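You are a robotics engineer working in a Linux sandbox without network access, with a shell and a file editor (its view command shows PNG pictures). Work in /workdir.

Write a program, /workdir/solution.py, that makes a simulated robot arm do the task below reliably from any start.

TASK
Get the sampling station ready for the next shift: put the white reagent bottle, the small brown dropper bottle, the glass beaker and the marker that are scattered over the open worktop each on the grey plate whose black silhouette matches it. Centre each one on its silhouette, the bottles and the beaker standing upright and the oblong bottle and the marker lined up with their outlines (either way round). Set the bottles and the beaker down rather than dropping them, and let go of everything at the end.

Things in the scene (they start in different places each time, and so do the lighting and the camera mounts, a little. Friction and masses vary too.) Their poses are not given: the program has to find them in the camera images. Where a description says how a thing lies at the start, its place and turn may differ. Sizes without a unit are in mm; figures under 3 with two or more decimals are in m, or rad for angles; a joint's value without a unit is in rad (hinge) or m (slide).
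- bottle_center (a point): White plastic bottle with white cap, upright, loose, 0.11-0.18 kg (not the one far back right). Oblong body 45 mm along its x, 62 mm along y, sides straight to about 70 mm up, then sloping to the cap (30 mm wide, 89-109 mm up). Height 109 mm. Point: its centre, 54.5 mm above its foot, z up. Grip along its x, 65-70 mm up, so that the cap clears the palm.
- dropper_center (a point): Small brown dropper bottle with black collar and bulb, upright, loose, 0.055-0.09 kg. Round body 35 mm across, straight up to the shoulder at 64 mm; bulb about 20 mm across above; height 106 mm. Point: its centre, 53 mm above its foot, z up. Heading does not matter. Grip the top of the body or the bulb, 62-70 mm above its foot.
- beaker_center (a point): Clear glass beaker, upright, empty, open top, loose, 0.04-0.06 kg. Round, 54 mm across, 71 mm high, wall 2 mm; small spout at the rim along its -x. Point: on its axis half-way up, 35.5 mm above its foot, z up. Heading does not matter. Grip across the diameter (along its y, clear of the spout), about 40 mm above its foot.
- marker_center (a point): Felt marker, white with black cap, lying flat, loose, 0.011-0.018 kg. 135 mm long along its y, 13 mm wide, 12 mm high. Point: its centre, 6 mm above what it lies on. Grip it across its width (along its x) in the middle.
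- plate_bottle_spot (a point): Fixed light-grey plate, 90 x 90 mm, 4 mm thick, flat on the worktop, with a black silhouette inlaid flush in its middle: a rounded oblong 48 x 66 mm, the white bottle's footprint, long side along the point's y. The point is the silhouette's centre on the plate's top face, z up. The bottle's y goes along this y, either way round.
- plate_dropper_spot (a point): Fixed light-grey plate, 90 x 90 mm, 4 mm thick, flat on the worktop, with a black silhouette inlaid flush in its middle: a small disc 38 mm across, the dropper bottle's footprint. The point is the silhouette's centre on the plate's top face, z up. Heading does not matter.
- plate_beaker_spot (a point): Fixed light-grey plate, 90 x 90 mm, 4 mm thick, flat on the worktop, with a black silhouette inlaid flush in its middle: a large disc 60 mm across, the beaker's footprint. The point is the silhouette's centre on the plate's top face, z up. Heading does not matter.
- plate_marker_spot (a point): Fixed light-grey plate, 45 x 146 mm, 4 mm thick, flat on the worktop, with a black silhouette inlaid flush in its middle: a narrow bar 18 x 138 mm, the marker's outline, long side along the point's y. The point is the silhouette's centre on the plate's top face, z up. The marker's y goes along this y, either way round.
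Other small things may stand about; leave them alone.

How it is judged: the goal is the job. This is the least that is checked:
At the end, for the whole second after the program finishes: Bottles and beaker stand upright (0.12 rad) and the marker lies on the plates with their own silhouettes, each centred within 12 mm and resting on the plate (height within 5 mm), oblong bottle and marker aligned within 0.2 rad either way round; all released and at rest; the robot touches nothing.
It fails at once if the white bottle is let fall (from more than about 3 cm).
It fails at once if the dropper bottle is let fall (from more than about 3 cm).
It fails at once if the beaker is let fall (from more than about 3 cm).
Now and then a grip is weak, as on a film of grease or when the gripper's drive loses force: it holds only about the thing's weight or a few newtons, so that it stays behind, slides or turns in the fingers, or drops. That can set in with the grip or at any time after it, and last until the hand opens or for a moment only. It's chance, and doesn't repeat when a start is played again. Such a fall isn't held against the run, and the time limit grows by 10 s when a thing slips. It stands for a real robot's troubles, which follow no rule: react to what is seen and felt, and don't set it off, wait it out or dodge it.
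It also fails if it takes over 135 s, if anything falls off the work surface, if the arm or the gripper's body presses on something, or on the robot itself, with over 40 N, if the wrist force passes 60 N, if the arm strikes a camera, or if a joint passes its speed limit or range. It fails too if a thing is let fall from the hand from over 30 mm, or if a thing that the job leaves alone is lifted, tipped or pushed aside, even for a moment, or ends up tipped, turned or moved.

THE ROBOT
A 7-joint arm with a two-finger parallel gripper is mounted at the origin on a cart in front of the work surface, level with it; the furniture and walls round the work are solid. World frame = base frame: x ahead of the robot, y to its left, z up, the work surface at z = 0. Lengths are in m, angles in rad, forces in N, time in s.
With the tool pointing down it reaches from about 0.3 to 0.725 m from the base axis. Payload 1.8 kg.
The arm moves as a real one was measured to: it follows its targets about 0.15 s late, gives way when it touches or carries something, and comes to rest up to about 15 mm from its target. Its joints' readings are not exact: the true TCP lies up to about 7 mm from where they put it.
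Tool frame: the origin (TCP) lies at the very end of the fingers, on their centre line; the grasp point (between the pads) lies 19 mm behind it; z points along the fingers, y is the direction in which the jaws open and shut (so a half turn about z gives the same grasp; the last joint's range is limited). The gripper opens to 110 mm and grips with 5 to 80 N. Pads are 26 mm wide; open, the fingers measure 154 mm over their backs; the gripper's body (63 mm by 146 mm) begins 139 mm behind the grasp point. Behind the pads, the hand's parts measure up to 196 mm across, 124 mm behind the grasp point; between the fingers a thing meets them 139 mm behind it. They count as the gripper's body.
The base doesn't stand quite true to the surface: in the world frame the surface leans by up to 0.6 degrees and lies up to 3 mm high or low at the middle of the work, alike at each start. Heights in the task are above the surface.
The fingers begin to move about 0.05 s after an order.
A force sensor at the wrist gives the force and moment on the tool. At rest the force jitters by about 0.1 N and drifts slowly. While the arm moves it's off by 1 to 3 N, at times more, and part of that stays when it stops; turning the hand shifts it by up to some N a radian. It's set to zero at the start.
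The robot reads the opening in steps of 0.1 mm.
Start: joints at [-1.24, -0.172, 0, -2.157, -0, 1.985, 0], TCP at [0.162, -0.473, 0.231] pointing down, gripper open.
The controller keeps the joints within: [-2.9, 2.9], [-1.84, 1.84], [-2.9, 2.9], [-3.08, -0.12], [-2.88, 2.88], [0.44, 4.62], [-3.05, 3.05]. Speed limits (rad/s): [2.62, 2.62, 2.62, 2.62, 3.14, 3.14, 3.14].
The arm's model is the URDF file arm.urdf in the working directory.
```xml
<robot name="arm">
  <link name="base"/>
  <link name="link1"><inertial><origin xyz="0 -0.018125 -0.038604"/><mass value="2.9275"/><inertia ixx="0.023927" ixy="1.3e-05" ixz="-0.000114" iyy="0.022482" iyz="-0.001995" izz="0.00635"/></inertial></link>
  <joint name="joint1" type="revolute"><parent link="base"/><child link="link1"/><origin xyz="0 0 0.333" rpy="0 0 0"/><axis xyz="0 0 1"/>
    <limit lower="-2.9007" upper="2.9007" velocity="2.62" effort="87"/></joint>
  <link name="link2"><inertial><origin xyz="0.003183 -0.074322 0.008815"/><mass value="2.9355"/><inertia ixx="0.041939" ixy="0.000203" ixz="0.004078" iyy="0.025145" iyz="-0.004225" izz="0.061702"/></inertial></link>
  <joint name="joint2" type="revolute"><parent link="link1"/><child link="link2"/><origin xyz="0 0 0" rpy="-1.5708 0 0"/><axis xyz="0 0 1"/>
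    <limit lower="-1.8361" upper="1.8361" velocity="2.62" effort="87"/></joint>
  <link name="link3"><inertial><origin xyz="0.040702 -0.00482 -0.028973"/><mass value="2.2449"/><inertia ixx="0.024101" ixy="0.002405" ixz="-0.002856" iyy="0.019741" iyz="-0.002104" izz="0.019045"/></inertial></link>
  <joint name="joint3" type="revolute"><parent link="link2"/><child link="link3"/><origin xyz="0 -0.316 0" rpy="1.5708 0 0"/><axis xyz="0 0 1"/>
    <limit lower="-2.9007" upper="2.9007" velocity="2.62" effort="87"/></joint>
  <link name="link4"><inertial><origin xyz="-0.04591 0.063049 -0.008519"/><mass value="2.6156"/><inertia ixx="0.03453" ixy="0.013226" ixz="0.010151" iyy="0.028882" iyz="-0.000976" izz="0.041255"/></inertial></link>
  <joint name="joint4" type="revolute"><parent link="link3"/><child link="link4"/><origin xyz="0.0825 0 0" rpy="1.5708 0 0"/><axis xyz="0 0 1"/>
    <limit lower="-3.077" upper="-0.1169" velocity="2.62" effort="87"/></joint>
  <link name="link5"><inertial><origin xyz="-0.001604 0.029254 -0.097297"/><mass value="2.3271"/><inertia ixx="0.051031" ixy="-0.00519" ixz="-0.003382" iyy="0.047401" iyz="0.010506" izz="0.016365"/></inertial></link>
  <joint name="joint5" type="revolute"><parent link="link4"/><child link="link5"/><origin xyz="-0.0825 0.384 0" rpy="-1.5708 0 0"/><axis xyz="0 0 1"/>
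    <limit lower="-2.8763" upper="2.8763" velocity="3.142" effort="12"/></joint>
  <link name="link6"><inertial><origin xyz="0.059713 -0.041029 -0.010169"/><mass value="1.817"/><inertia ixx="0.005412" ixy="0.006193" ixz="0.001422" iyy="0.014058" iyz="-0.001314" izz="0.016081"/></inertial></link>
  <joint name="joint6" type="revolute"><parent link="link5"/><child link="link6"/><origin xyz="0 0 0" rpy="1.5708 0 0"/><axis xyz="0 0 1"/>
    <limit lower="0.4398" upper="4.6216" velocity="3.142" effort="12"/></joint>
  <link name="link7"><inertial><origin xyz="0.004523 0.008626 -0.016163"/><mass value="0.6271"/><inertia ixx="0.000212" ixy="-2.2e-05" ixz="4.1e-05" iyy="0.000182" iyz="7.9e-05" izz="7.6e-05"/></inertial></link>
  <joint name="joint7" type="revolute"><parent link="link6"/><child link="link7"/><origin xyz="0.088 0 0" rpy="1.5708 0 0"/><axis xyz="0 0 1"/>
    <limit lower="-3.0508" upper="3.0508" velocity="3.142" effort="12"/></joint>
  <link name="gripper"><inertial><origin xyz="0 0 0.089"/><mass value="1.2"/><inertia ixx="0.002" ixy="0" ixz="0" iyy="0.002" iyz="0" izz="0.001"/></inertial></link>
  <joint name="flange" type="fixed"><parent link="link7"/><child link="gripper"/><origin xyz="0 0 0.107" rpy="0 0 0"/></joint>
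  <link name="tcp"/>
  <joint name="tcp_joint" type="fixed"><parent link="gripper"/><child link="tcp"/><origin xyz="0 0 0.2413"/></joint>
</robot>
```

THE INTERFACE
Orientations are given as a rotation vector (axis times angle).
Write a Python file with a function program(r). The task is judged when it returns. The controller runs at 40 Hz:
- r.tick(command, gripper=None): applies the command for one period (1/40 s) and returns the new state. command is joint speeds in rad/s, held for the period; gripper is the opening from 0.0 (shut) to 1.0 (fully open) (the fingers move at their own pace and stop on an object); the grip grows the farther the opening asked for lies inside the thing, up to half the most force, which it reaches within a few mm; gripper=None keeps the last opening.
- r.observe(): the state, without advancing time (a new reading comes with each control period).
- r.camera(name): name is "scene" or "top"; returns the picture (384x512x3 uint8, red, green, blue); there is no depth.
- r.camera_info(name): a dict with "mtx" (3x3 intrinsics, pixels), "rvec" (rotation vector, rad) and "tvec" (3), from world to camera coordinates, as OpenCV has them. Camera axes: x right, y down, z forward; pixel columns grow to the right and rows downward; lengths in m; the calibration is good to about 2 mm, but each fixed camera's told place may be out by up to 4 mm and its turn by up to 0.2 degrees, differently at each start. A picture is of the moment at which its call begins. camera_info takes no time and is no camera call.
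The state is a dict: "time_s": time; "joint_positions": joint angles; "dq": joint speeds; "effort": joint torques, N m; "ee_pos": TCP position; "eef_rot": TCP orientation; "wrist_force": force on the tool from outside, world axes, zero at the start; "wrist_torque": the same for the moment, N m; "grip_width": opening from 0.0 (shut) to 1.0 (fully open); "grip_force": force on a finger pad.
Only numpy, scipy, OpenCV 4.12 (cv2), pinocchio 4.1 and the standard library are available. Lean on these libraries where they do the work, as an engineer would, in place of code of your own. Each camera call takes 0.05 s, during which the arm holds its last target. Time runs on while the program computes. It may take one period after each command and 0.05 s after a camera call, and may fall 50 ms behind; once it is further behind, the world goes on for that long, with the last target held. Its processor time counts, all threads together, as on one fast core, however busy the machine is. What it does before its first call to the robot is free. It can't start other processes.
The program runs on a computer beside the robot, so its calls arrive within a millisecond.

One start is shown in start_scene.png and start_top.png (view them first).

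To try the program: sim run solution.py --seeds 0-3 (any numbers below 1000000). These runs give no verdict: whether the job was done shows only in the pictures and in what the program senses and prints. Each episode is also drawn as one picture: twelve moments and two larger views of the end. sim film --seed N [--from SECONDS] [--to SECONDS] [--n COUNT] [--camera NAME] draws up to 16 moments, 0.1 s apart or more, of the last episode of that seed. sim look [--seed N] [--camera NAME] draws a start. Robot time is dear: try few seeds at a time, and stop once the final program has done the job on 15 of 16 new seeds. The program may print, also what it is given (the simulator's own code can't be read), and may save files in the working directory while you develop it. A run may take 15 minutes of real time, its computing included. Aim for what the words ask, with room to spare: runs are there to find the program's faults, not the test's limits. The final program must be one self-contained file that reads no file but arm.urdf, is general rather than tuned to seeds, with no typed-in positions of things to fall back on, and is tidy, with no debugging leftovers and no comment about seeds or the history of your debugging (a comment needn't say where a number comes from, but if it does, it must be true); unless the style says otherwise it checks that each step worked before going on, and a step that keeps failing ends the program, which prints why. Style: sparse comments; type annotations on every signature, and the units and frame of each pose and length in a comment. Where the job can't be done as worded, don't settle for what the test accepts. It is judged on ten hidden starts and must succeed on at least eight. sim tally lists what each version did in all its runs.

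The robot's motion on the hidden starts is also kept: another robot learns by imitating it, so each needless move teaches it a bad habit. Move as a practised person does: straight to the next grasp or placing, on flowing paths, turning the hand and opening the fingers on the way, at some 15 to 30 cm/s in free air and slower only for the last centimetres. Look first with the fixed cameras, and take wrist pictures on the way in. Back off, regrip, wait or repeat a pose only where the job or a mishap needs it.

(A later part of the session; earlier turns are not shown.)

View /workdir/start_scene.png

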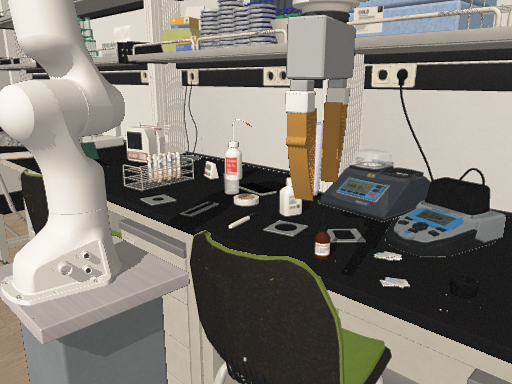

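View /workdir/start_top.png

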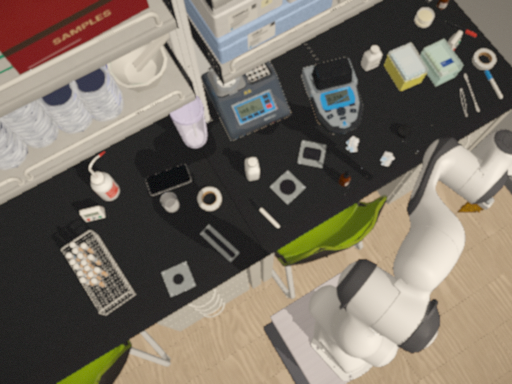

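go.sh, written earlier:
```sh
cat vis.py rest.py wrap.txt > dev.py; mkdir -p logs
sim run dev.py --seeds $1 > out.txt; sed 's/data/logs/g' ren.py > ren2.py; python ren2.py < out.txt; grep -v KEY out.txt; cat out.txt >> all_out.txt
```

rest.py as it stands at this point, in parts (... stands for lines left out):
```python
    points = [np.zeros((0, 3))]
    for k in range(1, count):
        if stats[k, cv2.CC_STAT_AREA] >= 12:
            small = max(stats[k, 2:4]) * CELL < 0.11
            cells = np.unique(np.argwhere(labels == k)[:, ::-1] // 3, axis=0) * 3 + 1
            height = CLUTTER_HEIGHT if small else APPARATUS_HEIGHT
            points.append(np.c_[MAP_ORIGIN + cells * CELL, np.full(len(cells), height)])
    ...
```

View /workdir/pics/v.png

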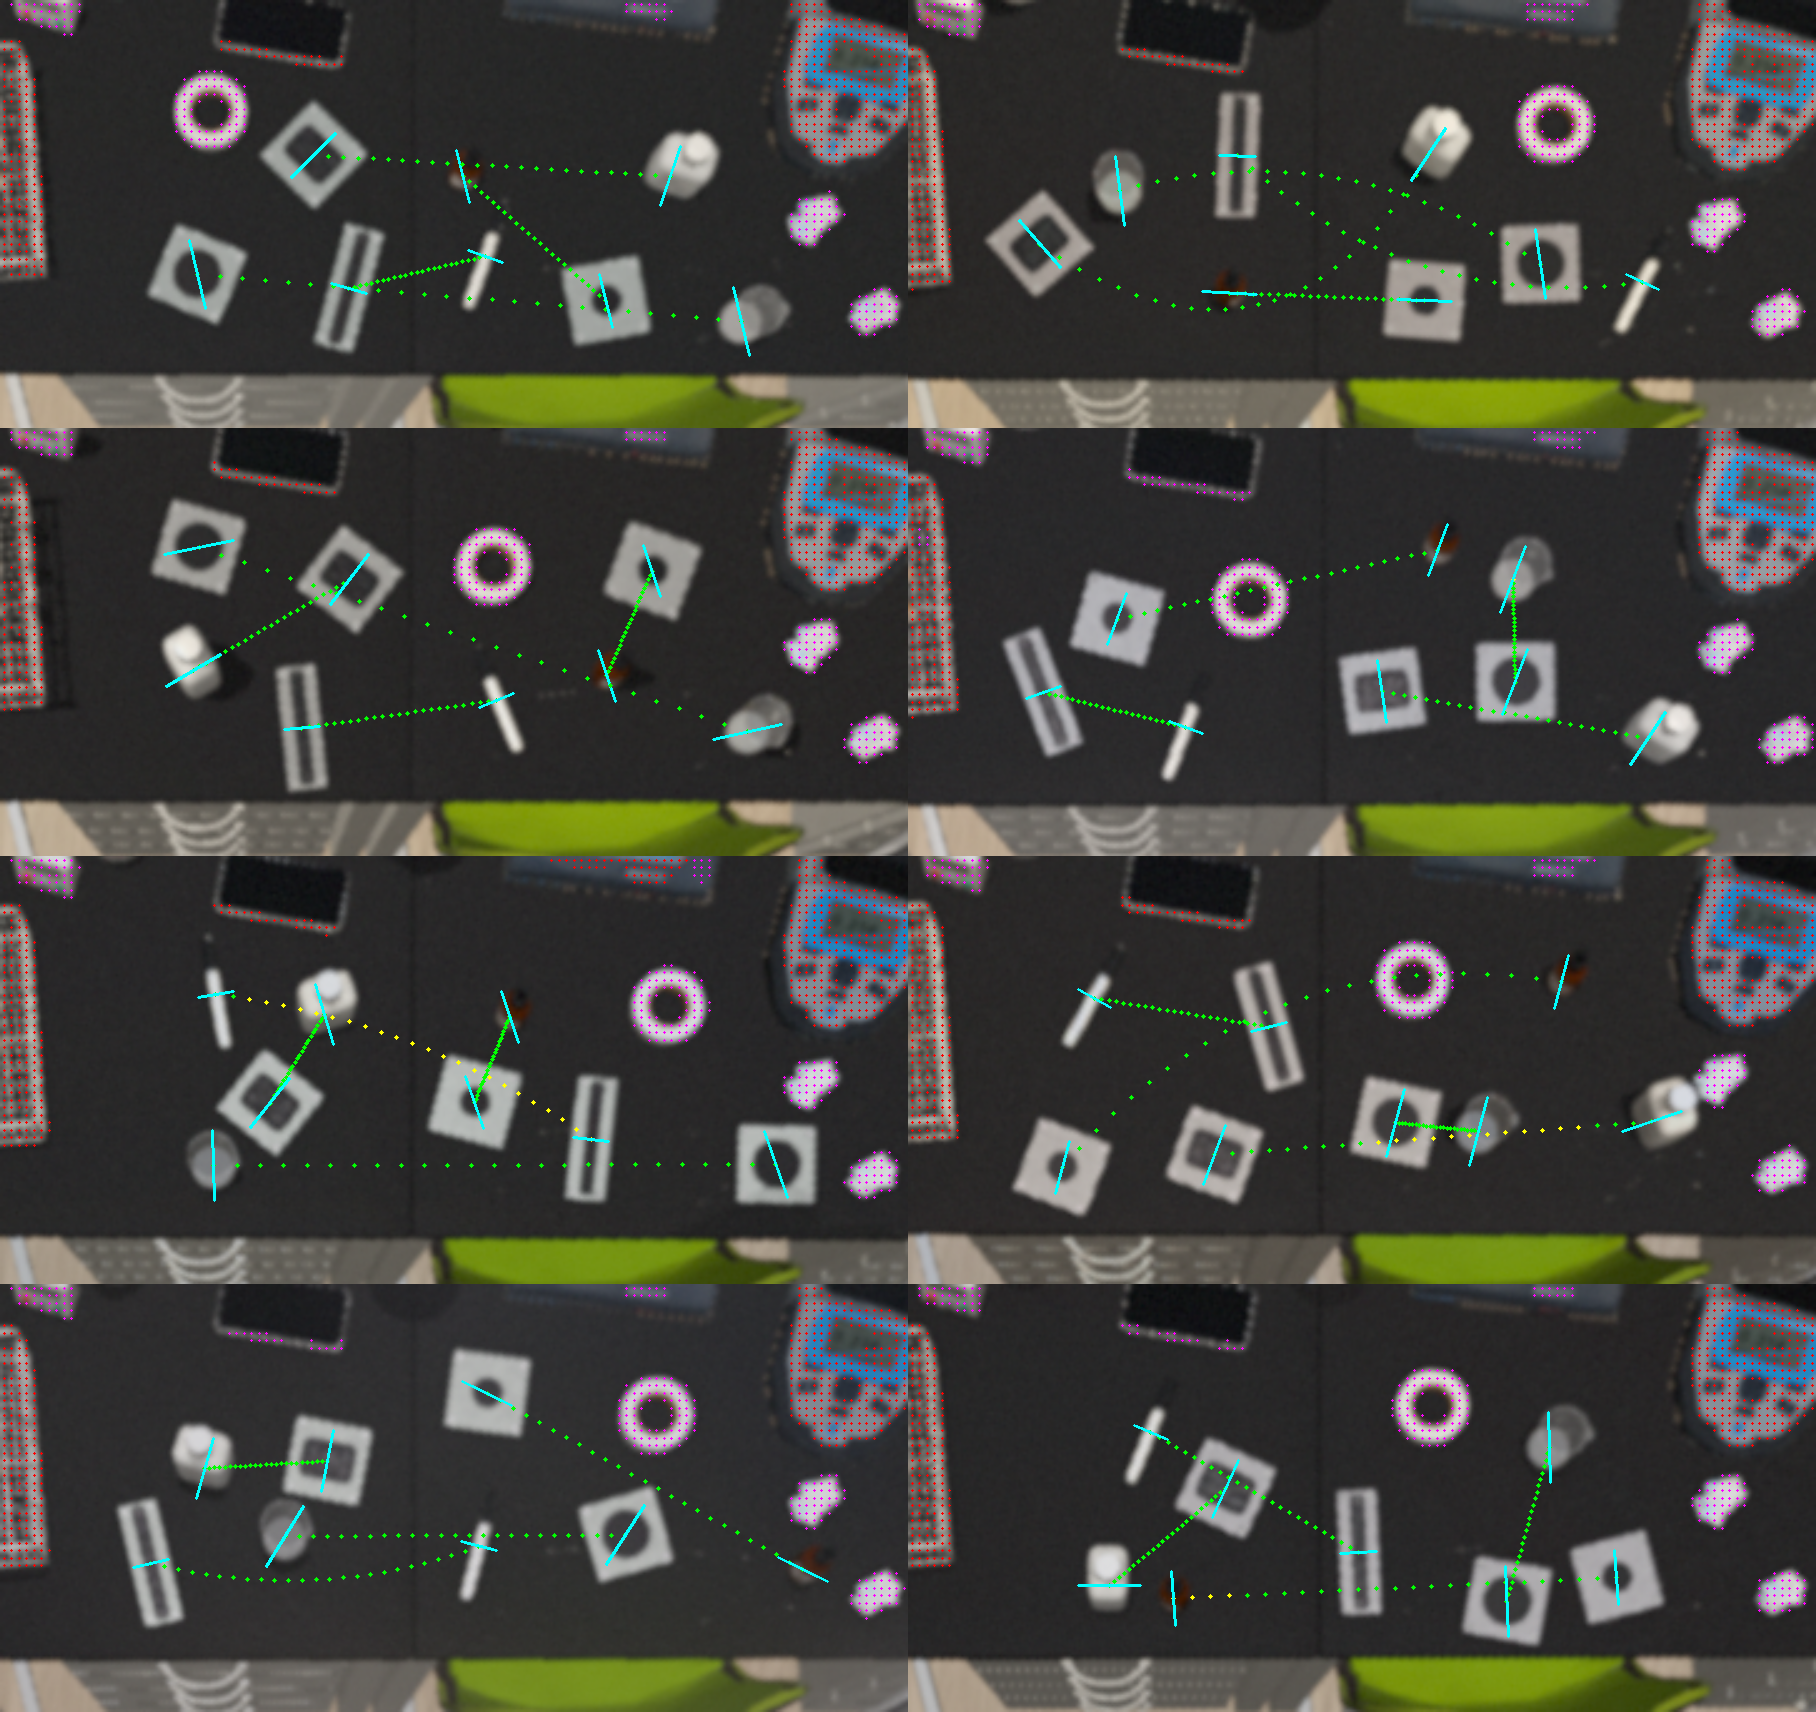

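```bash
cd /workdir; python - <<'E'
s=open('rest.py').read()
s=s.replace('''            small = max(stats[k, 2:4]) * CELL < 0.11
''','''            small = stats[k, cv2.CC_STAT_AREA] * CELL ** 2 < 0.007
''')
open('rest.py','w').write(s)
E
time bash go.sh 0-1
```

```text
seed 0: ran (27.36 s, 0.36 s of it while the program computed)
  peaks (forces smoothed over 0.04 s; joint_speed as a share of its limit): {'wrist_N': 19.25, 'joint_speed': 0.72}
  printed:
       offset [-0.2  1.6]
       t 3.2 grip beaker w 50.2 f 39.9 at [ 391.3 -333.6   19.7] [-0.1 -0.3 -1.3]
       offset [ 1.5 -1.2]
       t 6.8 down beaker w 50.2 err [-3.4 -1.3 -2.9]
       offset [ 0.5 -0.3]
       t 10.6 grip dropper w 29.4 f 40.0 at [567.   10.5  43.2] [2.1 8.  0.2]
       offset [-0.   0.2]
       t 12.7 down dropper w 29.4 err [-3.3  2.5 -1.7]
       offset [-0.3  1. ]
       t 16.0 grip bottle w 42.0 f 39.7 at [ 568.4 -248.3   47. ] [ 2.6 -0.8 -0. ]
       offset [ 0.7 -0.7]
       t 18.4 down bottle w 42.0 err [3.9 0.1 8.3]
       offset [0.4 0. ]
       t 22.3 grip marker w 9.8 f 40.0 at [468.3 -22.9   7.1] [-0.8  1.5  2.2]
       offset [ 0.9 -0.6]
       t 23.6 down marker w 9.8 err [-1.8  7.1 -0.6]
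       check bottle [ -7.5   4.6 -77.5] 0.084 -0.077
       check dropper [ 5.2 14.1  0. ] 0.21 -0.18
       check beaker [  5.8 -10.9   0. ] 0.122 0.381
       check marker [ 14.8  -4.6 -57.6] 0.096 -0.058
seed 1: ran (10.55 s, 0.33 s of it while the program computed)
  peaks (forces smoothed over 0.04 s; joint_speed as a share of its limit): {'wrist_N': 14.45, 'joint_speed': 0.44}
  printed:
       offset [-5.4  8.1]
       t 3.4 grip marker w 9.9 f 40.0 at [ 445.1 -330.     6. ] [1.1 1.1 0.3]
       offset [-5.6  4.5]
       t 6.6 down marker w 9.9 err [-3.8  6.7 -0.4]
       offset [-4.2  4.1]
    Stopped: the fingers met something
seed 0 drawn, picture: /workdir/pics/film_19_0.png
seed 1 drawn, picture: /workdir/pics/film_19_1.png
2 run

real	1m21.749s
user	0m0.094s
sys	0m0.040s
```

View /workdir/pics/film_19_0.png

```bash
cd /workdir; cat > lg.py <<'E'
import pickle,sys,numpy as np,pinocchio as pin
np.set_printoptions(precision=1,suppress=True,linewidth=220,floatmode='fixed',sign=' ')
d=pickle.load(open(f"logs/s{sys.argv[1]}.pkl","rb"));a,b=map(float,sys.argv[2:4]);n=int(sys.argv[4]) if len(sys.argv)>4 else 2
for l in [l for l in d['log'] if a<=l['time_s']<=b][::n]:
    R=pin.exp3(l['eef_rot']);y=l['ref'][3];Rr=pin.exp3(np.array([0,0,y]))@np.diag([1.,-1,-1])
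    print("%.2f"%l['time_s'],l['ref'][:3]*1e3,'%.2f'%y,'e',(l['ee_pos']-l['ref'][:3])*1e3,(pin.log3(R@Rr.T)*1e3).round().astype(int),'F',l['wrist_force'],'T',(l['wrist_torque']*100).round().astype(int),'g %.1f %.1f %.1f'%(l['g']*110,l['grip_width']*110,l['grip_force']))
E
python lg.py 0 0 13.5 3; python lg.py 1 9 11 1
```

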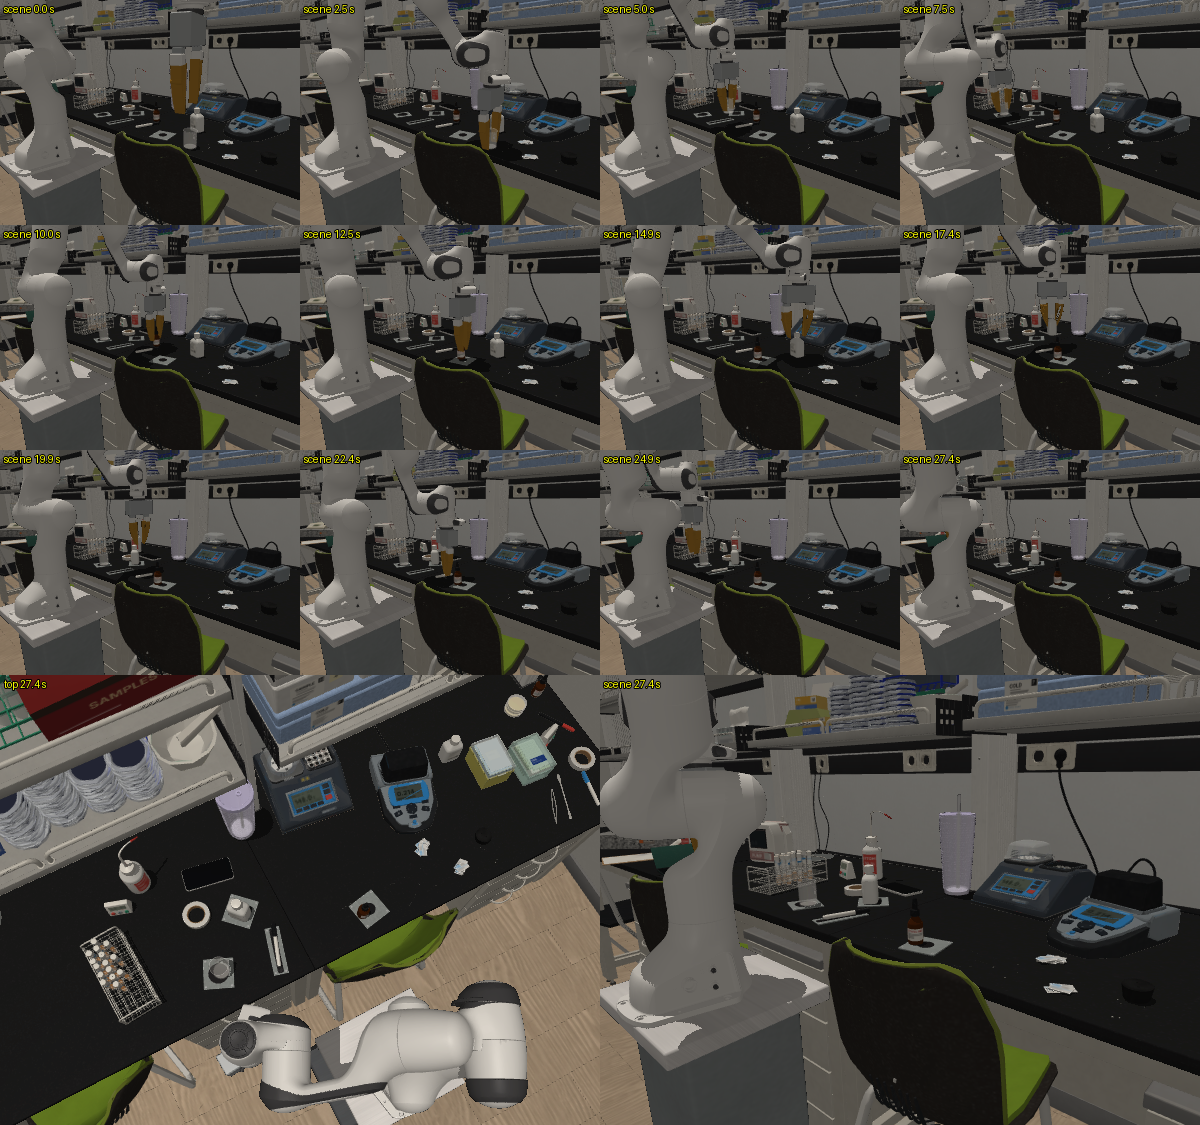

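```text
0.48 [ 162.4 -472.9  229.5] -1.24 e [ 0.0 -0.0  0.0] [ 3  1  0] F [-0.0 -0.2 -0.2] T [-1  0  0] g 109.0 110.0 0.0
0.56 [ 163.0 -472.5  229.4] -1.24 e [-0.6 -0.4  0.2] [ 2  1  0] F [-0.2 -0.3 -0.8] T [ 6  2  0] g 106.0 108.9 0.0
0.63 [ 165.9 -470.7  229.0] -1.24 e [-3.3 -2.5  0.6] [ 1  0  2] F [-0.7 -0.2  0.1] T [-5  9  0] g 103.0 106.3 0.0
0.71 [ 173.1 -466.3  227.8] -1.24 e [-8.0 -5.2  0.7] [ 1  0  8] F [-3.5 -1.7  0.5] T [-19  34   1] g 100.0 103.4 0.0
0.78 [ 185.1 -458.9  225.6] -1.25 e [-10.1  -6.2   0.6] [  3   1  12] F [-5.0 -2.1  0.8] T [-27  48   1] g 97.0 100.5 0.0
0.86 [ 200.7 -449.2  222.0] -1.26 e [-5.6 -2.9  0.3] [  5   2  14] F [-2.2 -3.8  0.3] T [-26  34   0] g 94.0 97.4 0.0
0.93 [ 217.8 -438.7  217.1] -1.26 e [ 4.5  4.4 -0.2] [  4   3  12] F [-0.2 -1.0 -1.3] T [-4 -3  0] g 91.0 94.4 0.0
1.01 [ 234.9 -428.2  211.1] -1.27 e [13.6 12.0 -0.6] [ 1  2  8] F [ 3.7  2.3 -0.4] T [ 25 -38  -1] g 88.0 91.5 0.0
1.08 [ 251.7 -417.8  204.0] -1.28 e [14.7 14.3 -0.6] [-3 -1  2] F [ 3.3  3.2  0.1] T [ 29 -46  -1] g 85.0 88.4 0.0
1.16 [ 268.2 -407.7  195.9] -1.28 e [ 6.9  9.6  0.3] [-6 -3 -4] F [ 1.1  1.7  0.3] T [ 21 -12   0] g 84.0 85.4 0.0
1.23 [ 284.3 -397.7  187.0] -1.29 e [-3.4  1.5  1.2] [-6 -5 -9] F [-1.8 -0.3  0.4] T [-5 24  0] g 84.0 84.3 0.0
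1.31 [ 300.1 -388.0  177.2] -1.30 e [-8.7 -4.5  0.8] [ -3  -4 -11] F [-4.6 -1.5  0.2] T [-25  39   0] g 84.0 84.1 0.0
1.38 [ 315.5 -378.5  166.6] -1.30 e [-5.8 -4.5 -1.0] [ 0 -1 -8] F [-1.1 -0.3  0.6] T [-23  24   0] g 84.0 84.1 0.0
1.46 [ 330.6 -369.2  155.4] -1.31 e [ 2.7  1.0 -3.4] [ 3  2 -2] F [ 0.4 -1.1 -1.0] T [-8 -5  1] g 84.0 84.1 0.0
1.53 [ 345.4 -360.0  143.7] -1.31 e [10.4  7.9 -5.2] [ 4  4  3] F [ 1.4  2.1 -1.2] T [ 17 -30  -1] g 84.0 84.1 0.0
1.61 [ 359.9 -351.1  131.8] -1.32 e [12.1 10.8 -5.4] [ 4  5  5] F [ 2.8  3.6  0.1] T [ 29 -36  -1] g 84.0 84.1 0.0
1.68 [ 372.9 -343.1  119.8] -1.33 e [ 8.4  8.2 -3.9] [ 3  4  2] F [ 1.1  1.2 -0.5] T [ 18 -19  -1] g 84.0 83.9 0.0
1.76 [ 382.7 -337.0  107.8] -1.33 e [ 3.8  3.3 -1.5] [ 2  2 -3] F [ 0.3  0.6 -0.7] T [ 3 -7  0] g 84.0 83.9 0.0
1.88 [ 388.5 -333.7   95.8] -1.33 e [ 3.4  0.9 -6.8] [ 0  0 -9] F [ 1.5 -0.2  0.2] T [  0 -14   0] g 84.0 83.9 0.0
1.96 [ 390.9 -332.8   83.8] -1.33 e [ 1.6  0.9 -5.6] [ 1  1 -7] F [ 1.4  0.3 -0.9] T [13 -8  0] g 84.0 83.9 0.0
2.03 [ 391.4 -332.9   71.8] -1.33 e [ 0.1  0.1 -2.3] [ 2  2 -9] F [ 1.5  0.5 -0.3] T [ 3 -8  0] g 84.0 83.9 0.0
2.11 [ 391.4 -333.1   59.8] -1.33 e [-1.7 -1.1  2.1] [  1   2 -14] F [ 0.2 -0.1  0.5] T [-3 -1  1] g 84.0 83.9 0.0
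2.18 [ 391.4 -333.2   47.9] -1.33 e [-2.9 -1.5  5.0] [ -1   0 -16] F [-0.8 -0.3  0.8] T [-6  2  0] g 84.0 83.9 0.0
2.26 [ 391.4 -333.3   37.1] -1.33 e [-3.3 -0.7  4.0] [ -2  -1 -13] F [ 0.5  0.3  1.4] T [ 0  1  0] g 84.0 83.9 0.0
2.33 [ 391.4 -333.3   28.7] -1.33 e [-3.0  0.4 -1.2] [-2 -2 -8] F [ 0.2  1.5 -0.7] T [ 5  3  0] g 84.0 83.9 0.0
2.41 [ 391.4 -333.3   23.6] -1.33 e [-1.5  0.8 -7.5] [-3 -2 -3] F [ 0.9  0.1 -2.2] T [ 2 -5  0] g 84.0 83.9 0.0
2.48 [ 391.4 -333.4   21.5] -1.33 e [  0.1   0.6 -10.9] [-3 -3 -1] F [-0.0  0.3 -3.4] T [ 8 -2  0] g 84.0 83.9 0.0
2.56 [ 391.4 -333.4   21.0] -1.33 e [ 3.1 -1.9 -7.7] [-8 -9  0] F [-0.2  0.4 -1.5] T [ 9  6  0] g 84.0 83.9 0.0
2.63 [ 391.4 -333.4   21.0] -1.33 e [ 8.8 -6.7 -0.1] [-18 -21   0] F [ 0.9 -0.6 -0.1] T [-1 -8  0] g 81.7 83.9 0.0
2.71 [ 391.4 -333.4   21.0] -1.33 e [11.8 -9.5  6.9] [-25 -30   0] F [ 0.8 -0.1  0.6] T [ -7 -15   0] g 75.0 81.6 0.0
2.78 [ 391.4 -333.4   21.0] -1.33 e [10.1 -8.3  9.2] [-22 -26   0] F [ 1.4 -0.2  0.6] T [ 0 -5  0] g 68.2 75.8 0.0
2.86 [ 391.4 -333.4   21.0] -1.33 e [ 5.9 -5.2  6.7] [-15 -17   0] F [ 0.5 -0.6  0.8] T [ 2  0  0] g 61.5 69.2 0.0
2.93 [ 391.4 -333.4   21.0] -1.33 e [ 1.1 -1.3  2.0] [-7 -8  0] F [ 0.3  0.7 -0.1] T [ 6  3  0] g 54.7 62.5 0.0
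3.01 [ 391.4 -333.4   21.0] -1.33 e [-2.0  1.4 -2.1] [-1 -1  0] F [-0.6  0.1 -0.8] T [ 17 -11   0] g 48.0 55.8 0.2
3.08 [ 391.4 -333.4   21.0] -1.33 e [-2.3  1.7 -3.1] [ 0  0  0] F [ 0.2  1.1 -0.4] T [ 17   3   0] g 41.2 50.2 39.9
3.16 [ 391.4 -333.4   21.0] -1.33 e [-0.7  0.3 -1.8] [-2 -2  0] F [ 0.1 -0.2 -1.6] T [-1 -6  0] g 11.2 50.2 39.9
3.23 [ 391.4 -333.4   21.1] -1.33 e [ 1.3 -1.4 -0.2] [-5 -6  0] F [ 0.5 -0.4 -0.8] T [ 1 -3  0] g 0.0 50.2 39.9
3.31 [ 391.4 -333.4   21.8] -1.33 e [ 2.6 -2.5  0.1] [-7 -8  0] F [ 0.7 -0.5 -0.8] T [-3 -5  0] g 0.0 50.2 39.9
3.38 [ 391.4 -333.4   24.6] -1.33 e [ 2.7 -2.6 -2.5] [-7 -8  0] F [ 0.3 -0.2 -1.4] T [-3 -9  0] g 0.0 50.2 39.9
3.46 [ 391.4 -333.0   30.4] -1.33 e [ 0.6 -1.3 -6.5] [-1 -1  0] F [ 0.2  0.5 -2.8] T [ 4 -4  0] g 0.0 50.2 39.9
3.53 [ 391.7 -330.2   38.3] -1.33 e [-1.7 -2.1 -6.3] [ 5  6  0] F [ 0.4  0.1 -4.8] T [ 2  5  0] g 0.0 50.2 39.9
3.61 [ 392.3 -322.8   46.3] -1.33 e [-1.8 -7.5  0.9] [ 6  6  4] F [ 0.1 -1.8 -3.3] T [-31  -2   0] g 0.0 50.2 39.9
3.68 [ 393.4 -309.6   52.6] -1.33 e [ -1.0 -12.9  11.6] [  4   4  16] F [ 0.1 -4.6  1.7] T [-58   1   2] g 0.0 50.2 39.9
3.76 [ 395.0 -291.8   56.9] -1.33 e [ -0.2 -11.3  17.7] [  2   3  26] F [ 0.9 -4.8  4.2] T [-59  -3   2] g 0.0 50.2 39.9
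3.83 [ 396.7 -271.5   60.2] -1.33 e [-2.6  1.1 13.8] [  8  11  29] F [ 2.0 -1.9  2.6] T [-21 -17   0] g 0.0 50.2 39.9
3.91 [ 398.5 -250.9   63.3] -1.33 e [-9.2 17.2  3.6] [ 18  31  26] F [ 1.3  2.9 -2.0] T [40 -6 -2] g 0.0 50.2 39.9
3.98 [ 400.3 -230.1   66.1] -1.33 e [-13.7  23.8  -5.1] [ 20  39  20] F [-1.6  4.5 -2.2] T [58  3 -4] g 0.0 50.2 39.9
4.06 [ 402.1 -209.4   68.7] -1.33 e [-13.0  17.1  -6.9] [ 15  34  12] F [-0.5  2.3 -2.2] T [35  0 -1] g 0.0 50.2 39.9
4.13 [ 403.9 -188.6   71.1] -1.33 e [-8.3  2.4 -2.1] [  8  19   5] F [-0.2 -2.8 -1.6] T [-9 -1  0] g 0.0 50.2 39.9
4.21 [ 405.7 -167.8   73.3] -1.33 e [ -1.8 -10.4   4.3] [ 1  1  1] F [ 1.3 -4.0  0.9] T [-49 -10   1] g 0.0 50.2 39.9
4.28 [ 407.5 -146.9   75.1] -1.33 e [  2.6 -12.7   7.4] [-3 -8  1] F [ 1.0 -3.8  1.5] T [-50 -16   1] g 0.0 50.2 39.9
4.36 [ 409.3 -126.1   76.8] -1.33 e [ 2.3 -4.2  5.0] [-2 -5  5] F [ 0.9 -1.2 -0.5] T [-13 -17   0] g 0.0 50.2 39.9
4.43 [ 411.2 -105.2   78.2] -1.33 e [-2.0  7.1 -0.4] [ 1  5  9] F [-0.6  1.9 -1.1] T [28 -7  0] g 0.0 50.2 39.9
4.51 [413.0 -84.3  79.3] -1.33 e [-6.6 12.5 -4.6] [  2  13  10] F [-0.1  3.2 -2.7] T [44  8 -1] g 0.0 50.2 39.9
4.58 [414.8 -63.4  80.3] -1.33 e [-7.2  8.9 -5.0] [  1  12   7] F [-0.2  1.5 -1.9] T [26 13 -1] g 0.0 50.2 39.9
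4.66 [416.6 -42.5  80.9] -1.33 e [-4.7  0.2 -2.4] [ 0  4  2] F [ 0.6 -1.4 -1.3] T [-7 -8  0] g 0.0 50.2 39.9
4.73 [418.4 -21.6  81.3] -1.33 e [-1.3 -6.9  0.9] [-1 -5 -1] F [ 0.9 -3.0  0.5] T [-30  -4   1] g 0.0 50.2 39.9
4.81 [420.2  -0.7  81.5] -1.33 e [ 1.1 -7.7  3.2] [  0 -11  -1] F [ 0.7 -3.6 -0.7] T [-31 -12   0] g 0.0 50.2 39.9
4.88 [ 422.0   20.2   81.4] -1.33 e [ 1.0 -2.1  4.1] [  0 -13   1] F [ 0.9 -1.9  0.8] T [-6 -5  0] g 0.0 50.2 39.9
4.96 [ 423.9   41.1   81.1] -1.33 e [-0.3  5.0  3.2] [ 1 -8  4] F [ 0.1  0.9  0.6] T [ 17   3   0] g 0.0 50.2 39.9
5.03 [ 425.7   62.1   80.6] -1.33 e [-1.1  8.5  0.8] [ 0 -1  4] F [ 0.4  1.5 -1.2] T [31  0 -1] g 0.0 50.2 39.9
5.11 [ 427.5   83.0   79.8] -1.33 e [-0.7  6.1 -2.2] [-1  6  2] F [-1.2  1.1 -2.0] T [22 -1 -1] g 0.0 50.2 39.9
5.18 [ 429.3  103.9   78.7] -1.33 e [ 1.0  0.0 -4.4] [-3 11 -1] F [ 0.1 -2.0 -2.0] T [-1 -6  0] g 0.0 50.2 39.9
5.26 [ 431.1  124.7   77.4] -1.33 e [ 3.2 -5.3 -4.7] [-3 12 -3] F [ 1.3 -2.6 -0.9] T [-18 -16   1] g 0.0 50.2 39.9
5.33 [ 432.9  145.6   75.9] -1.33 e [ 4.2 -6.3 -3.4] [-3 10 -3] F [ 1.3 -2.1 -1.5] T [-20 -19   1] g 0.0 50.2 39.9
5.41 [ 434.7  166.4   74.1] -1.33 e [ 2.9 -2.4 -1.4] [-2  6 -1] F [-0.0  0.4 -2.0] T [ -6 -16   0] g 0.0 50.2 39.9
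5.48 [ 436.5  187.3   72.0] -1.33 e [-0.3  3.2  0.3] [-1  3  1] F [-0.4 -0.5 -0.2] T [16 -4  0] g 0.0 50.2 39.9
5.56 [ 438.3  208.1   69.8] -1.33 e [-3.2  6.4  0.9] [-1  2  3] F [-0.4  1.6  0.9] T [27  8 -1] g 0.0 50.2 39.9
5.63 [ 440.1  228.8   67.3] -1.33 e [-3.8  4.9  0.5] [-1  1  2] F [-2.0  1.9 -0.4] T [23  9 -1] g 0.0 50.2 39.9
5.71 [ 441.9  249.6   64.5] -1.33 e [-1.6 -0.4 -0.5] [-1  2  0] F [ 0.3 -1.3  0.3] T [ 4  2  0] g 0.0 50.2 39.9
5.78 [ 443.7  270.1   61.5] -1.33 e [ 2.5 -5.2 -1.5] [-1  1 -2] F [ 1.1 -2.8  0.1] T [-13  -9   1] g 0.0 50.2 39.9
5.86 [ 445.4  289.1   57.6] -1.33 e [ 6.2 -4.9 -1.5] [ 1 -2 -2] F [ 1.4 -2.5 -0.7] T [-17 -20   1] g 0.0 50.2 39.9
5.93 [ 446.7  304.3   52.6] -1.33 e [ 7.1  2.8 -0.7] [ 3 -4 -1] F [ 3.0  0.9  1.1] T [ 14 -23   0] g 0.0 50.2 39.9
6.01 [ 447.5  313.9   46.8] -1.33 e [ 4.3 13.0 -0.7] [ 2 -3  1] F [ 1.1  4.4  0.9] T [ 60 -15  -1] g 0.0 50.2 39.9
6.13 [ 447.3  319.3   41.5] -1.33 e [-1.0 13.0 -7.8] [-9 11  0] F [-1.9  1.9 -2.3] T [34 15 -1] g 0.0 50.2 39.9
6.21 [ 447.0  321.0   37.4] -1.33 e [ 1.7  3.3 -7.4] [-13  13 -13] F [-1.5  0.3 -1.2] T [14 10 -1] g 0.0 50.2 39.9
6.28 [ 446.7  321.4   34.6] -1.33 e [ 7.6 -5.3 -5.1] [-10   6 -26] F [ 0.0 -1.4 -1.3] T [-12 -18   1] g 0.0 50.2 39.9
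6.36 [ 446.6  321.7   32.5] -1.33 e [11.6 -9.9 -1.6] [ -4  -1 -27] F [ 1.9 -2.6 -0.8] T [-26 -28   1] g 0.0 50.2 39.9
6.43 [ 446.5  321.8   30.4] -1.33 e [10.2 -7.9  1.7] [  0  -5 -20] F [ 1.3 -2.0 -0.3] T [-20 -26   1] g 0.0 50.2 39.9
6.51 [ 446.4  321.9   28.3] -1.33 e [ 3.9 -1.0  2.9] [ 3 -4 -4] F [-0.5 -0.2 -0.8] T [ 11 -15   0] g 0.0 50.2 39.9
6.58 [ 446.4  322.0   26.2] -1.33 e [-3.9  4.9  2.3] [  3   0  11] F [-1.4  1.2 -0.6] T [ 29  11   0] g 0.0 50.2 39.9
6.66 [ 446.4  322.0   24.1] -1.33 e [-8.2  5.9  1.1] [  2   2  18] F [-0.7  2.1 -0.7] T [ 29  20   0] g 0.0 50.2 39.9
6.73 [ 446.4  322.1   22.0] -1.33 e [-7.1  2.2 -0.0] [  1   1  12] F [-1.4  0.5 -0.8] T [ 16  15   0] g 0.0 50.2 39.9
6.81 [ 446.4  322.1   21.0] -1.33 e [-0.9 -2.7  0.1] [ 2 -5 -1] F [ 1.1 -0.3 -0.0] T [ 13 -19   0] g 48.5 50.2 39.9
6.88 [ 446.4  322.1   21.0] -1.33 e [ 4.0 -7.0  0.1] [  4  -9 -12] F [ 1.9 -1.1  0.5] T [ -8 -23   1] g 55.2 50.2 39.9
6.96 [ 446.4  322.1   21.0] -1.33 e [ 4.9 -7.9  0.2] [  4 -10 -14] F [ 0.7 -1.4  0.0] T [-16 -11   0] g 62.0 54.8 0.0
7.03 [ 446.4  322.1   21.0] -1.33 e [ 2.5 -4.8 -0.1] [ 5 -8 -8] F [ 1.5 -1.5  0.1] T [ -5 -13   0] g 68.7 61.1 0.0
7.11 [ 446.4  322.1   21.0] -1.33 e [-1.6  0.2 -0.8] [ 6 -6  3] F [-0.2  0.8  0.3] T [ 8  2 -1] g 75.5 67.8 0.0
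7.18 [ 446.4  322.1   21.0] -1.33 e [-4.7  3.8 -1.6] [ 6 -5 11] F [-0.9  1.6  0.0] T [ 21  11   0] g 79.0 74.4 0.0
7.26 [ 446.4  322.1   21.4] -1.33 e [-4.7  4.2 -2.4] [ 5 -4 12] F [-0.5  1.1 -0.7] T [ 14   6   0] g 76.0 77.8 0.0
7.33 [ 446.4  322.1   23.4] -1.33 e [-1.9  2.1 -4.0] [ 5 -6  6] F [-0.1  0.1 -0.9] T [ 7  5  0] g 73.0 76.0 0.0
7.41 [ 446.4  322.1   28.3] -1.33 e [ 2.7 -0.5 -6.9] [ 5 -9 -2] F [ 0.3  0.2 -1.3] T [  3 -14   0] g 70.0 73.3 0.0
7.48 [ 446.4  322.1   36.5] -1.33 e [ 4.7 -2.6 -9.1] [ 2 -5 -7] F [ 0.7 -0.4 -3.1] T [-8 -9  0] g 67.0 70.4 0.0
7.56 [ 446.4  322.1   47.2] -1.33 e [ 5.4 -1.8 -6.2] [ 0 -2 -6] F [ 1.1 -0.0 -3.1] T [-2 -9  1] g 65.0 67.4 0.0
7.63 [ 446.4  322.1   59.0] -1.33 e [ 5.2  1.1  2.1] [ 1 -1 -2] F [ 0.5  0.3 -1.1] T [  9 -15   0] g 65.0 65.5 0.0
7.71 [ 446.4  322.0   71.0] -1.33 e [  2.9   3.2  11.0] [ 2 -1  3] F [ 0.4  1.9  1.3] T [ 16 -10  -1] g 65.0 65.1 0.0
7.78 [ 446.8  320.8   82.8] -1.33 e [-1.3  3.6 15.0] [ 1 -1  6] F [ 0.0  1.5  1.8] T [ 15   6   0] g 65.0 65.1 0.0
7.86 [ 448.4  316.5   93.9] -1.33 e [-5.3  4.9 12.8] [-1  2  4] F [-0.4  1.2  2.5] T [ 19  11   0] g 65.0 65.1 0.0
7.93 [ 451.8  307.4  103.9] -1.33 e [-7.2  7.1  6.0] [-4  7  1] F [-2.1  4.5  1.2] T [44 22 -2] g 65.0 65.1 0.0
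8.01 [ 456.9  293.4  112.6] -1.33 e [-5.0  5.8 -1.8] [-7 11  1] F [-2.0  2.9 -1.1] T [52 15 -3] g 65.0 65.1 0.0
8.08 [ 463.3  276.1  120.1] -1.33 e [ 0.7 -1.5 -7.5] [-9 15  0] F [ 0.3  3.3 -0.8] T [36 -7 -1] g 65.0 65.1 0.0
8.16 [ 470.2  257.5  126.8] -1.33 e [  6.3 -12.6  -8.9] [-7 14 -1] F [ 0.4 -1.0 -1.7] T [ -6 -27   1] g 65.0 65.1 0.0
8.23 [ 477.1  238.6  132.6] -1.33 e [  8.0 -20.1  -5.8] [-5 10  0] F [ 2.1 -3.2  0.0] T [-39 -34   3] g 65.0 65.1 0.0
8.31 [ 484.2  219.5  137.7] -1.33 e [  4.1 -18.0  -0.1] [-2  5  4] F [ 1.0 -3.1  0.1] T [-31 -19   2] g 65.0 65.1 0.0
8.38 [ 491.3  200.3  142.0] -1.33 e [-2.9 -7.9  4.8] [ 0  1  9] F [-1.0 -0.2  1.8] T [ 4  5  0] g 65.0 65.1 0.0
8.46 [ 498.4  180.8  145.4] -1.33 e [-8.1  2.6  6.7] [ 1 -3 13] F [-2.4  2.6  1.5] T [35 22 -2] g 65.0 65.1 0.0
8.53 [ 505.6  161.3  147.9] -1.33 e [-9.2  5.9  4.7] [ 1 -4 13] F [-1.4  4.4 -0.5] T [ 46  19   0] g 65.0 65.1 0.0
8.61 [ 512.9  141.7  149.5] -1.33 e [-7.3 -0.1  1.6] [ 0 -2  9] F [-0.7  0.3 -2.0] T [24  6 -1] g 65.0 65.1 0.0
8.68 [ 520.1  122.0  150.2] -1.33 e [ -2.6 -10.2  -0.2] [ 0 -2  3] F [ 0.4 -1.8 -1.5] T [-9 -4  0] g 65.0 65.1 0.0
8.76 [ 527.4  102.4  150.1] -1.33 e [  2.1 -16.7  -0.7] [ 1 -4 -1] F [ 2.9 -2.4  0.4] T [-37 -12   1] g 65.0 65.1 0.0
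8.83 [ 534.6   82.7  149.0] -1.33 e [  4.9 -14.7  -1.2] [ 1 -4 -1] F [ 0.8 -2.2 -0.5] T [-29 -16   1] g 65.0 65.1 0.0
8.91 [ 541.8   63.2  147.0] -1.33 e [ 4.5 -5.8 -2.1] [ 0 -2  2] F [ 0.6 -0.7  0.4] T [  2 -11   0] g 65.0 65.1 0.0
8.98 [ 548.9   44.0  144.0] -1.33 e [ 2.4  2.8 -2.9] [ 0  2  5] F [-0.1  1.9  0.7] T [31 -7  0] g 65.0 65.1 0.0
9.06 [ 555.2   27.0  139.4] -1.33 e [ 0.5  3.6 -2.0] [ 0  6  5] F [-0.8  1.6  0.4] T [31 -8 -1] g 65.0 65.1 0.0
9.13 [ 559.9   14.2  132.7] -1.33 e [-0.3 -5.2  0.8] [ 0  9  3] F [ 1.1 -1.0  1.4] T [-4 -8  1] g 65.0 65.1 0.0
9.26 [ 562.8    6.6  123.7] -1.33 e [  2.3 -22.9  -2.7] [ 0  7 -1] F [ 0.9 -5.9  1.9] T [-74  -9   3] g 65.0 65.1 0.0
9.33 [ 564.2    3.4  112.8] -1.33 e [  2.3 -16.8  -3.2] [ 1  9  5] F [ 1.1 -2.8 -0.7] T [-31  -7   1] g 65.0 65.1 0.0
9.41 [ 564.6    2.7  101.0] -1.33 e [ 2.0 -3.9 -2.9] [  2   9  22] F [ 0.8 -1.2  1.9] T [-10 -19   1] g 65.0 65.1 0.0
9.48 [ 564.7    2.6   89.0] -1.33 e [-0.2  9.7 -2.6] [  3   6  30] F [ 0.2  2.6  0.6] T [37 -9  0] g 65.0 65.1 0.0
9.56 [ 564.8    2.6   77.0] -1.33 e [-3.1 15.2 -1.9] [  3   2  27] F [ 0.2  4.2 -0.5] T [58  3 -2] g 65.0 65.1 0.0
9.63 [ 564.8    2.5   65.4] -1.33 e [-4.5  8.6 -0.6] [ 1 -3 15] F [ 0.7  1.9  0.2] T [ 35   7   0] g 65.0 65.1 0.0
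9.71 [ 564.9    2.5   55.4] -1.33 e [-3.9 -4.9 -0.2] [-2 -6 -8] F [-0.8 -0.8 -0.7] T [-7  3  0] g 65.0 65.1 0.0
9.78 [ 564.9    2.5   48.3] -1.33 e [ -2.4 -15.4  -2.2] [ -3  -7 -25] F [ 0.6 -3.3 -0.4] T [-44  -8   1] g 65.0 65.1 0.0
9.86 [ 564.9    2.5   44.5] -1.33 e [ -2.0 -16.1  -6.1] [ -3  -6 -27] F [-0.3 -3.6 -1.5] T [-41  -5   1] g 65.0 65.1 0.0
9.93 [ 564.9    2.5   43.2] -1.33 e [-1.9 -6.9 -7.9] [  0  -3 -12] F [-0.9 -0.7 -3.1] T [-14   5   1] g 65.0 65.1 0.0
10.01 [ 564.9    2.5   43.0] -1.33 e [ 1.2  5.5 -5.2] [ 2 -9  9] F [-0.9  2.7 -2.4] T [25  3 -1] g 65.0 65.1 0.0
10.08 [ 564.9    2.5   43.0] -1.33 e [ 6.4 12.6 -0.0] [  3 -20  21] F [ 0.8  3.8  0.1] T [45 -6  0] g 60.5 65.1 0.0
10.16 [ 564.9    2.5   43.0] -1.33 e [  9.8  10.3   4.2] [  2 -28  18] F [ 0.6  3.4  0.3] T [ 35 -11   1] g 53.7 60.9 0.0
10.23 [ 564.9    2.5   43.0] -1.33 e [ 9.9  0.7  5.1] [ -1 -28   2] F [-0.4  1.6  0.9] T [  8 -11   0] g 47.0 54.6 0.0
10.31 [ 564.9    2.5   43.0] -1.33 e [ 6.9 -9.4  3.7] [ -3 -21 -15] F [ 0.4 -2.7  0.3] T [-25  -3   0] g 40.2 48.0 0.0
10.38 [ 564.9    2.5   43.0] -1.33 e [  3.6 -13.2   1.6] [ -3 -14 -21] F [-0.1 -2.7 -0.6] T [-34   5   0] g 33.5 41.2 0.0
10.46 [ 564.9    2.5   43.0] -1.33 e [ 2.0 -8.7  0.1] [ -1 -10 -14] F [ 0.4 -1.6 -1.1] T [-19  -1   0] g 26.7 34.4 0.0
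10.53 [ 564.9    2.5   43.0] -1.33 e [ 2.3  0.2  0.2] [  1 -11   1] F [ 0.9 -0.5  0.9] T [ 5 -5  0] g 12.2 29.4 40.0
10.61 [ 564.9    2.5   43.0] -1.33 e [ 2.1  8.0  0.2] [  2 -10  14] F [ 0.6  1.4 -1.1] T [35 -6 -1] g 0.0 29.4 40.0
10.68 [ 564.9    2.5   43.2] -1.33 e [ 2.0 10.1 -0.0] [  2 -10  17] F [ 0.7  1.9 -0.5] T [34 -2 -1] g 0.0 29.4 40.0
10.76 [ 565.0    2.7   44.4] -1.33 e [ 2.0  5.4 -1.3] [  1 -10  10] F [-0.4  0.7  0.1] T [20 -4 -1] g 0.0 29.4 40.0
10.83 [ 565.2    3.4   48.2] -1.33 e [ 1.0 -3.0 -4.8] [-1 -6 -2] F [ 0.1 -1.1 -2.4] T [ -8 -12   0] g 0.0 29.4 40.0
10.91 [ 565.5    4.7   55.1] -1.33 e [-1.7 -9.1 -7.9] [ -2   5 -10] F [ 0.5 -3.1 -4.1] T [-34   5   1] g 0.0 29.4 40.0
10.98 [ 565.4    5.9   64.5] -1.33 e [-1.0 -8.3 -5.3] [-2 11 -9] F [ 0.1 -2.9 -4.0] T [-30   3   2] g 0.0 29.4 40.0
11.06 [ 563.2    4.7   73.7] -1.33 e [ 4.5  0.8  4.7] [-2  6 -6] F [ 2.4  0.1 -0.9] T [ -4 -24   0] g 0.0 29.4 40.0
11.13 [557.6  -0.8  80.9] -1.33 e [  9.9  14.4  16.9] [-1  0 -4] F [ 1.9  3.5  2.5] T [ 57 -37  -2] g 0.0 29.4 40.0
11.21 [548.0 -11.1  85.8] -1.33 e [ 10.2  21.5  21.9] [-1  2 -7] F [ 2.8  7.6  3.4] T [ 87 -47  -3] g 0.0 29.4 40.0
11.28 [535.5 -24.9  89.4] -1.33 e [  0.8  15.0  15.0] [  0  20 -13] F [ 1.6  4.5  2.3] T [ 61 -43  -2] g 0.0 29.4 40.0
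11.36 [521.9 -40.1  92.6] -1.33 e [-13.6  -1.1   1.6] [  3  42 -17] F [-0.9 -1.8 -1.5] T [-7 10  1] g 0.0 29.4 40.0
11.43 [508.1 -55.6  95.3] -1.33 e [-19.6 -15.1  -8.4] [  5  38 -17] F [-2.0 -5.6 -5.9] T [-59  28   5] g 0.0 29.4 40.0
11.51 [494.2 -71.2  96.8] -1.33 e [-14.9 -17.5  -8.9] [  3  17 -12] F [-1.8 -4.8 -4.9] T [-64  20   3] g 0.0 29.4 40.0
11.58 [480.3 -86.8  96.8] -1.33 e [-4.4 -6.9 -0.9] [ 0 -1 -4] F [-1.1 -1.3 -1.6] T [-18  17   1] g 0.0 29.4 40.0
11.66 [ 466.5 -102.4   95.3] -1.33 e [ 6.3  8.1  9.0] [ -4 -16   4] F [ 2.6  2.0  2.3] T [ 37 -35  -1] g 0.0 29.4 40.0
11.73 [ 452.7 -117.9   92.4] -1.33 e [  8.7  16.3  13.4] [ -5 -16   7] F [ 4.3  3.6  3.2] T [ 66 -46  -1] g 0.0 29.4 40.0
11.81 [ 439.5 -132.7   87.9] -1.33 e [  0.3  12.2  10.0] [-1  1  4] F [ 0.5  2.3  2.0] T [ 42 -15   0] g 0.0 29.4 40.0
11.88 [ 428.1 -145.5   81.8] -1.33 e [-11.9  -1.2   2.8] [ 4 15 -4] F [-0.9 -2.8 -2.5] T [-17   4   1] g 0.0 29.4 40.0
11.96 [ 420.0 -154.6   74.7] -1.33 e [-21.1 -15.1  -3.1] [ 7 15 -9] F [-2.3 -5.3 -2.9] T [-65  52   4] g 0.0 29.4 40.0
12.08 [ 415.6 -159.6   68.0] -1.33 e [-15.5 -18.3  -8.2] [ 0 -1  2] F [-2.1 -4.2 -1.6] T [-61  33   1] g 0.0 29.4 40.0
12.16 [ 414.2 -161.5   62.8] -1.33 e [-2.0 -4.9 -6.3] [-5 -8 26] F [ 0.2 -0.1 -2.2] T [-4 -4  0] g 0.0 29.4 40.0
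12.23 [ 414.1 -161.9   59.3] -1.33 e [ 8.1  8.3 -4.5] [-5 -8 37] F [ 1.9  3.2 -0.9] T [ 43 -30   0] g 0.0 29.4 40.0
12.31 [ 414.2 -162.0   57.0] -1.33 e [13.2 12.9 -2.3] [-5 -9 32] F [ 2.7  4.2 -1.0] T [ 60 -34   0] g 0.0 29.4 40.0
12.38 [ 414.2 -162.0   54.9] -1.33 e [ 11.6   6.9   0.1] [ -5 -10  16] F [ 0.6  3.0 -1.3] T [ 34 -10   1] g 0.0 29.4 40.0
12.46 [ 414.2 -162.0   52.8] -1.33 e [ 6.1 -4.7  1.5] [ -3  -9 -12] F [-0.3 -0.4  0.6] T [-15  -8   0] g 0.0 29.4 40.0
12.53 [ 414.3 -162.0   50.7] -1.33 e [ -0.7 -12.7   1.5] [ -1  -4 -26] F [-0.8 -1.7  0.0] T [-45  11   1] g 0.0 29.4 40.0
12.61 [ 414.3 -162.0   48.6] -1.33 e [ -4.9 -11.6   0.6] [  2   3 -25] F [-1.3 -1.8 -0.6] T [-35  13   1] g 0.0 29.4 40.0
12.68 [ 414.3 -162.1   46.5] -1.33 e [-5.3 -3.6 -0.2] [ 4 10 -8] F [-1.0 -1.5 -1.3] T [-10   6   0] g 0.0 29.4 40.0
12.76 [ 414.3 -162.1   45.5] -1.33 e [-1.7  4.9  0.1] [  3   9  14] F [ 0.2  0.9  2.5] T [ 8 -7  0] g 27.6 29.4 40.0
12.83 [ 414.3 -162.1   45.5] -1.33 e [ 1.5  8.8  0.4] [  1   5  25] F [ 0.6  2.1 -0.1] T [ 31 -15   0] g 34.4 29.4 40.0
12.91 [ 414.3 -162.1   45.5] -1.33 e [ 1.7  7.1  0.6] [  0   3  21] F [ 0.8  1.2 -0.3] T [ 21 -16  -1] g 41.1 34.1 0.0
12.98 [ 414.3 -162.1   45.5] -1.33 e [-0.2  1.9  0.6] [ 1  3  8] F [ 0.4 -0.2  0.2] T [ 5 -6  0] g 47.9 40.2 0.0
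13.06 [ 414.3 -162.1   45.5] -1.33 e [-2.4 -3.7  0.6] [ 1  3 -6] F [ 0.1 -0.9  0.3] T [-14   0   1] g 54.6 46.9 0.0
13.13 [ 414.3 -162.1   45.5] -1.33 e [-3.3 -5.8  0.5] [  2   3 -11] F [-0.5 -1.3  0.1] T [-18   5   1] g 61.4 53.6 0.0
13.21 [ 414.3 -162.1   45.7] -1.33 e [-2.7 -4.3  0.3] [ 1  3 -7] F [ 0.2 -1.1 -0.0] T [-9  0  0] g 64.4 59.9 0.0
13.28 [ 414.3 -162.1   47.0] -1.33 e [-1.3 -0.6 -1.1] [ 1  3  2] F [-0.0 -0.2 -0.8] T [ 1 -2  0] g 67.4 63.7 0.0
13.36 [ 414.3 -162.1   50.8] -1.33 e [ 0.3  2.8 -4.7] [  1   3  11] F [ 0.7  0.8 -1.1] T [15 -4  0] g 70.4 66.9 0.0
13.43 [ 414.3 -162.1   57.9] -1.33 e [ 2.3  3.2 -8.6] [-2 -3 13] F [-0.4  1.0 -1.9] T [ 9 -6  0] g 73.4 69.9 0.0
9.00 [ 429.9  168.4   45.1] -0.04 e [ -0.1   0.5 -12.5] [-4  4 -2] F [ 0.5  3.0 -2.7] T [ 12   8   5] g 65.0 65.1 0.0
9.03 [ 429.9  168.4   44.2] -0.04 e [  0.2   0.7 -11.8] [-3  3 -2] F [ 0.3  1.9 -2.2] T [  1  11   4] g 65.0 65.1 0.0
9.05 [ 429.9  168.4   43.7] -0.04 e [  0.6   0.8 -10.8] [-3  2 -2] F [ 1.7  2.9 -1.4] T [ 8  1  5] g 65.0 65.1 0.0
9.07 [ 429.9  168.4   43.3] -0.04 e [ 1.2  1.0 -9.5] [-2  0 -2] F [ 0.6  2.6 -1.4] T [  6  10   5] g 65.0 65.1 0.0
9.10 [ 429.9  168.4   43.1] -0.04 e [ 2.0  1.4 -8.0] [-1 -3 -2] F [ 0.5  2.3 -1.3] T [  4  11   5] g 65.0 65.1 0.0
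9.12 [ 429.9  168.4   43.0] -0.04 e [ 3.0  1.8 -6.2] [ 1 -6 -2] F [ 0.6  3.2 -0.3] T [ 7  5  5] g 65.0 65.1 0.0
9.15 [ 429.9  168.4   43.0] -0.04 e [ 4.2  2.2 -4.3] [  2 -10  -2] F [ 1.0  2.9  0.2] T [ 7  7  5] g 65.0 65.1 0.0
```

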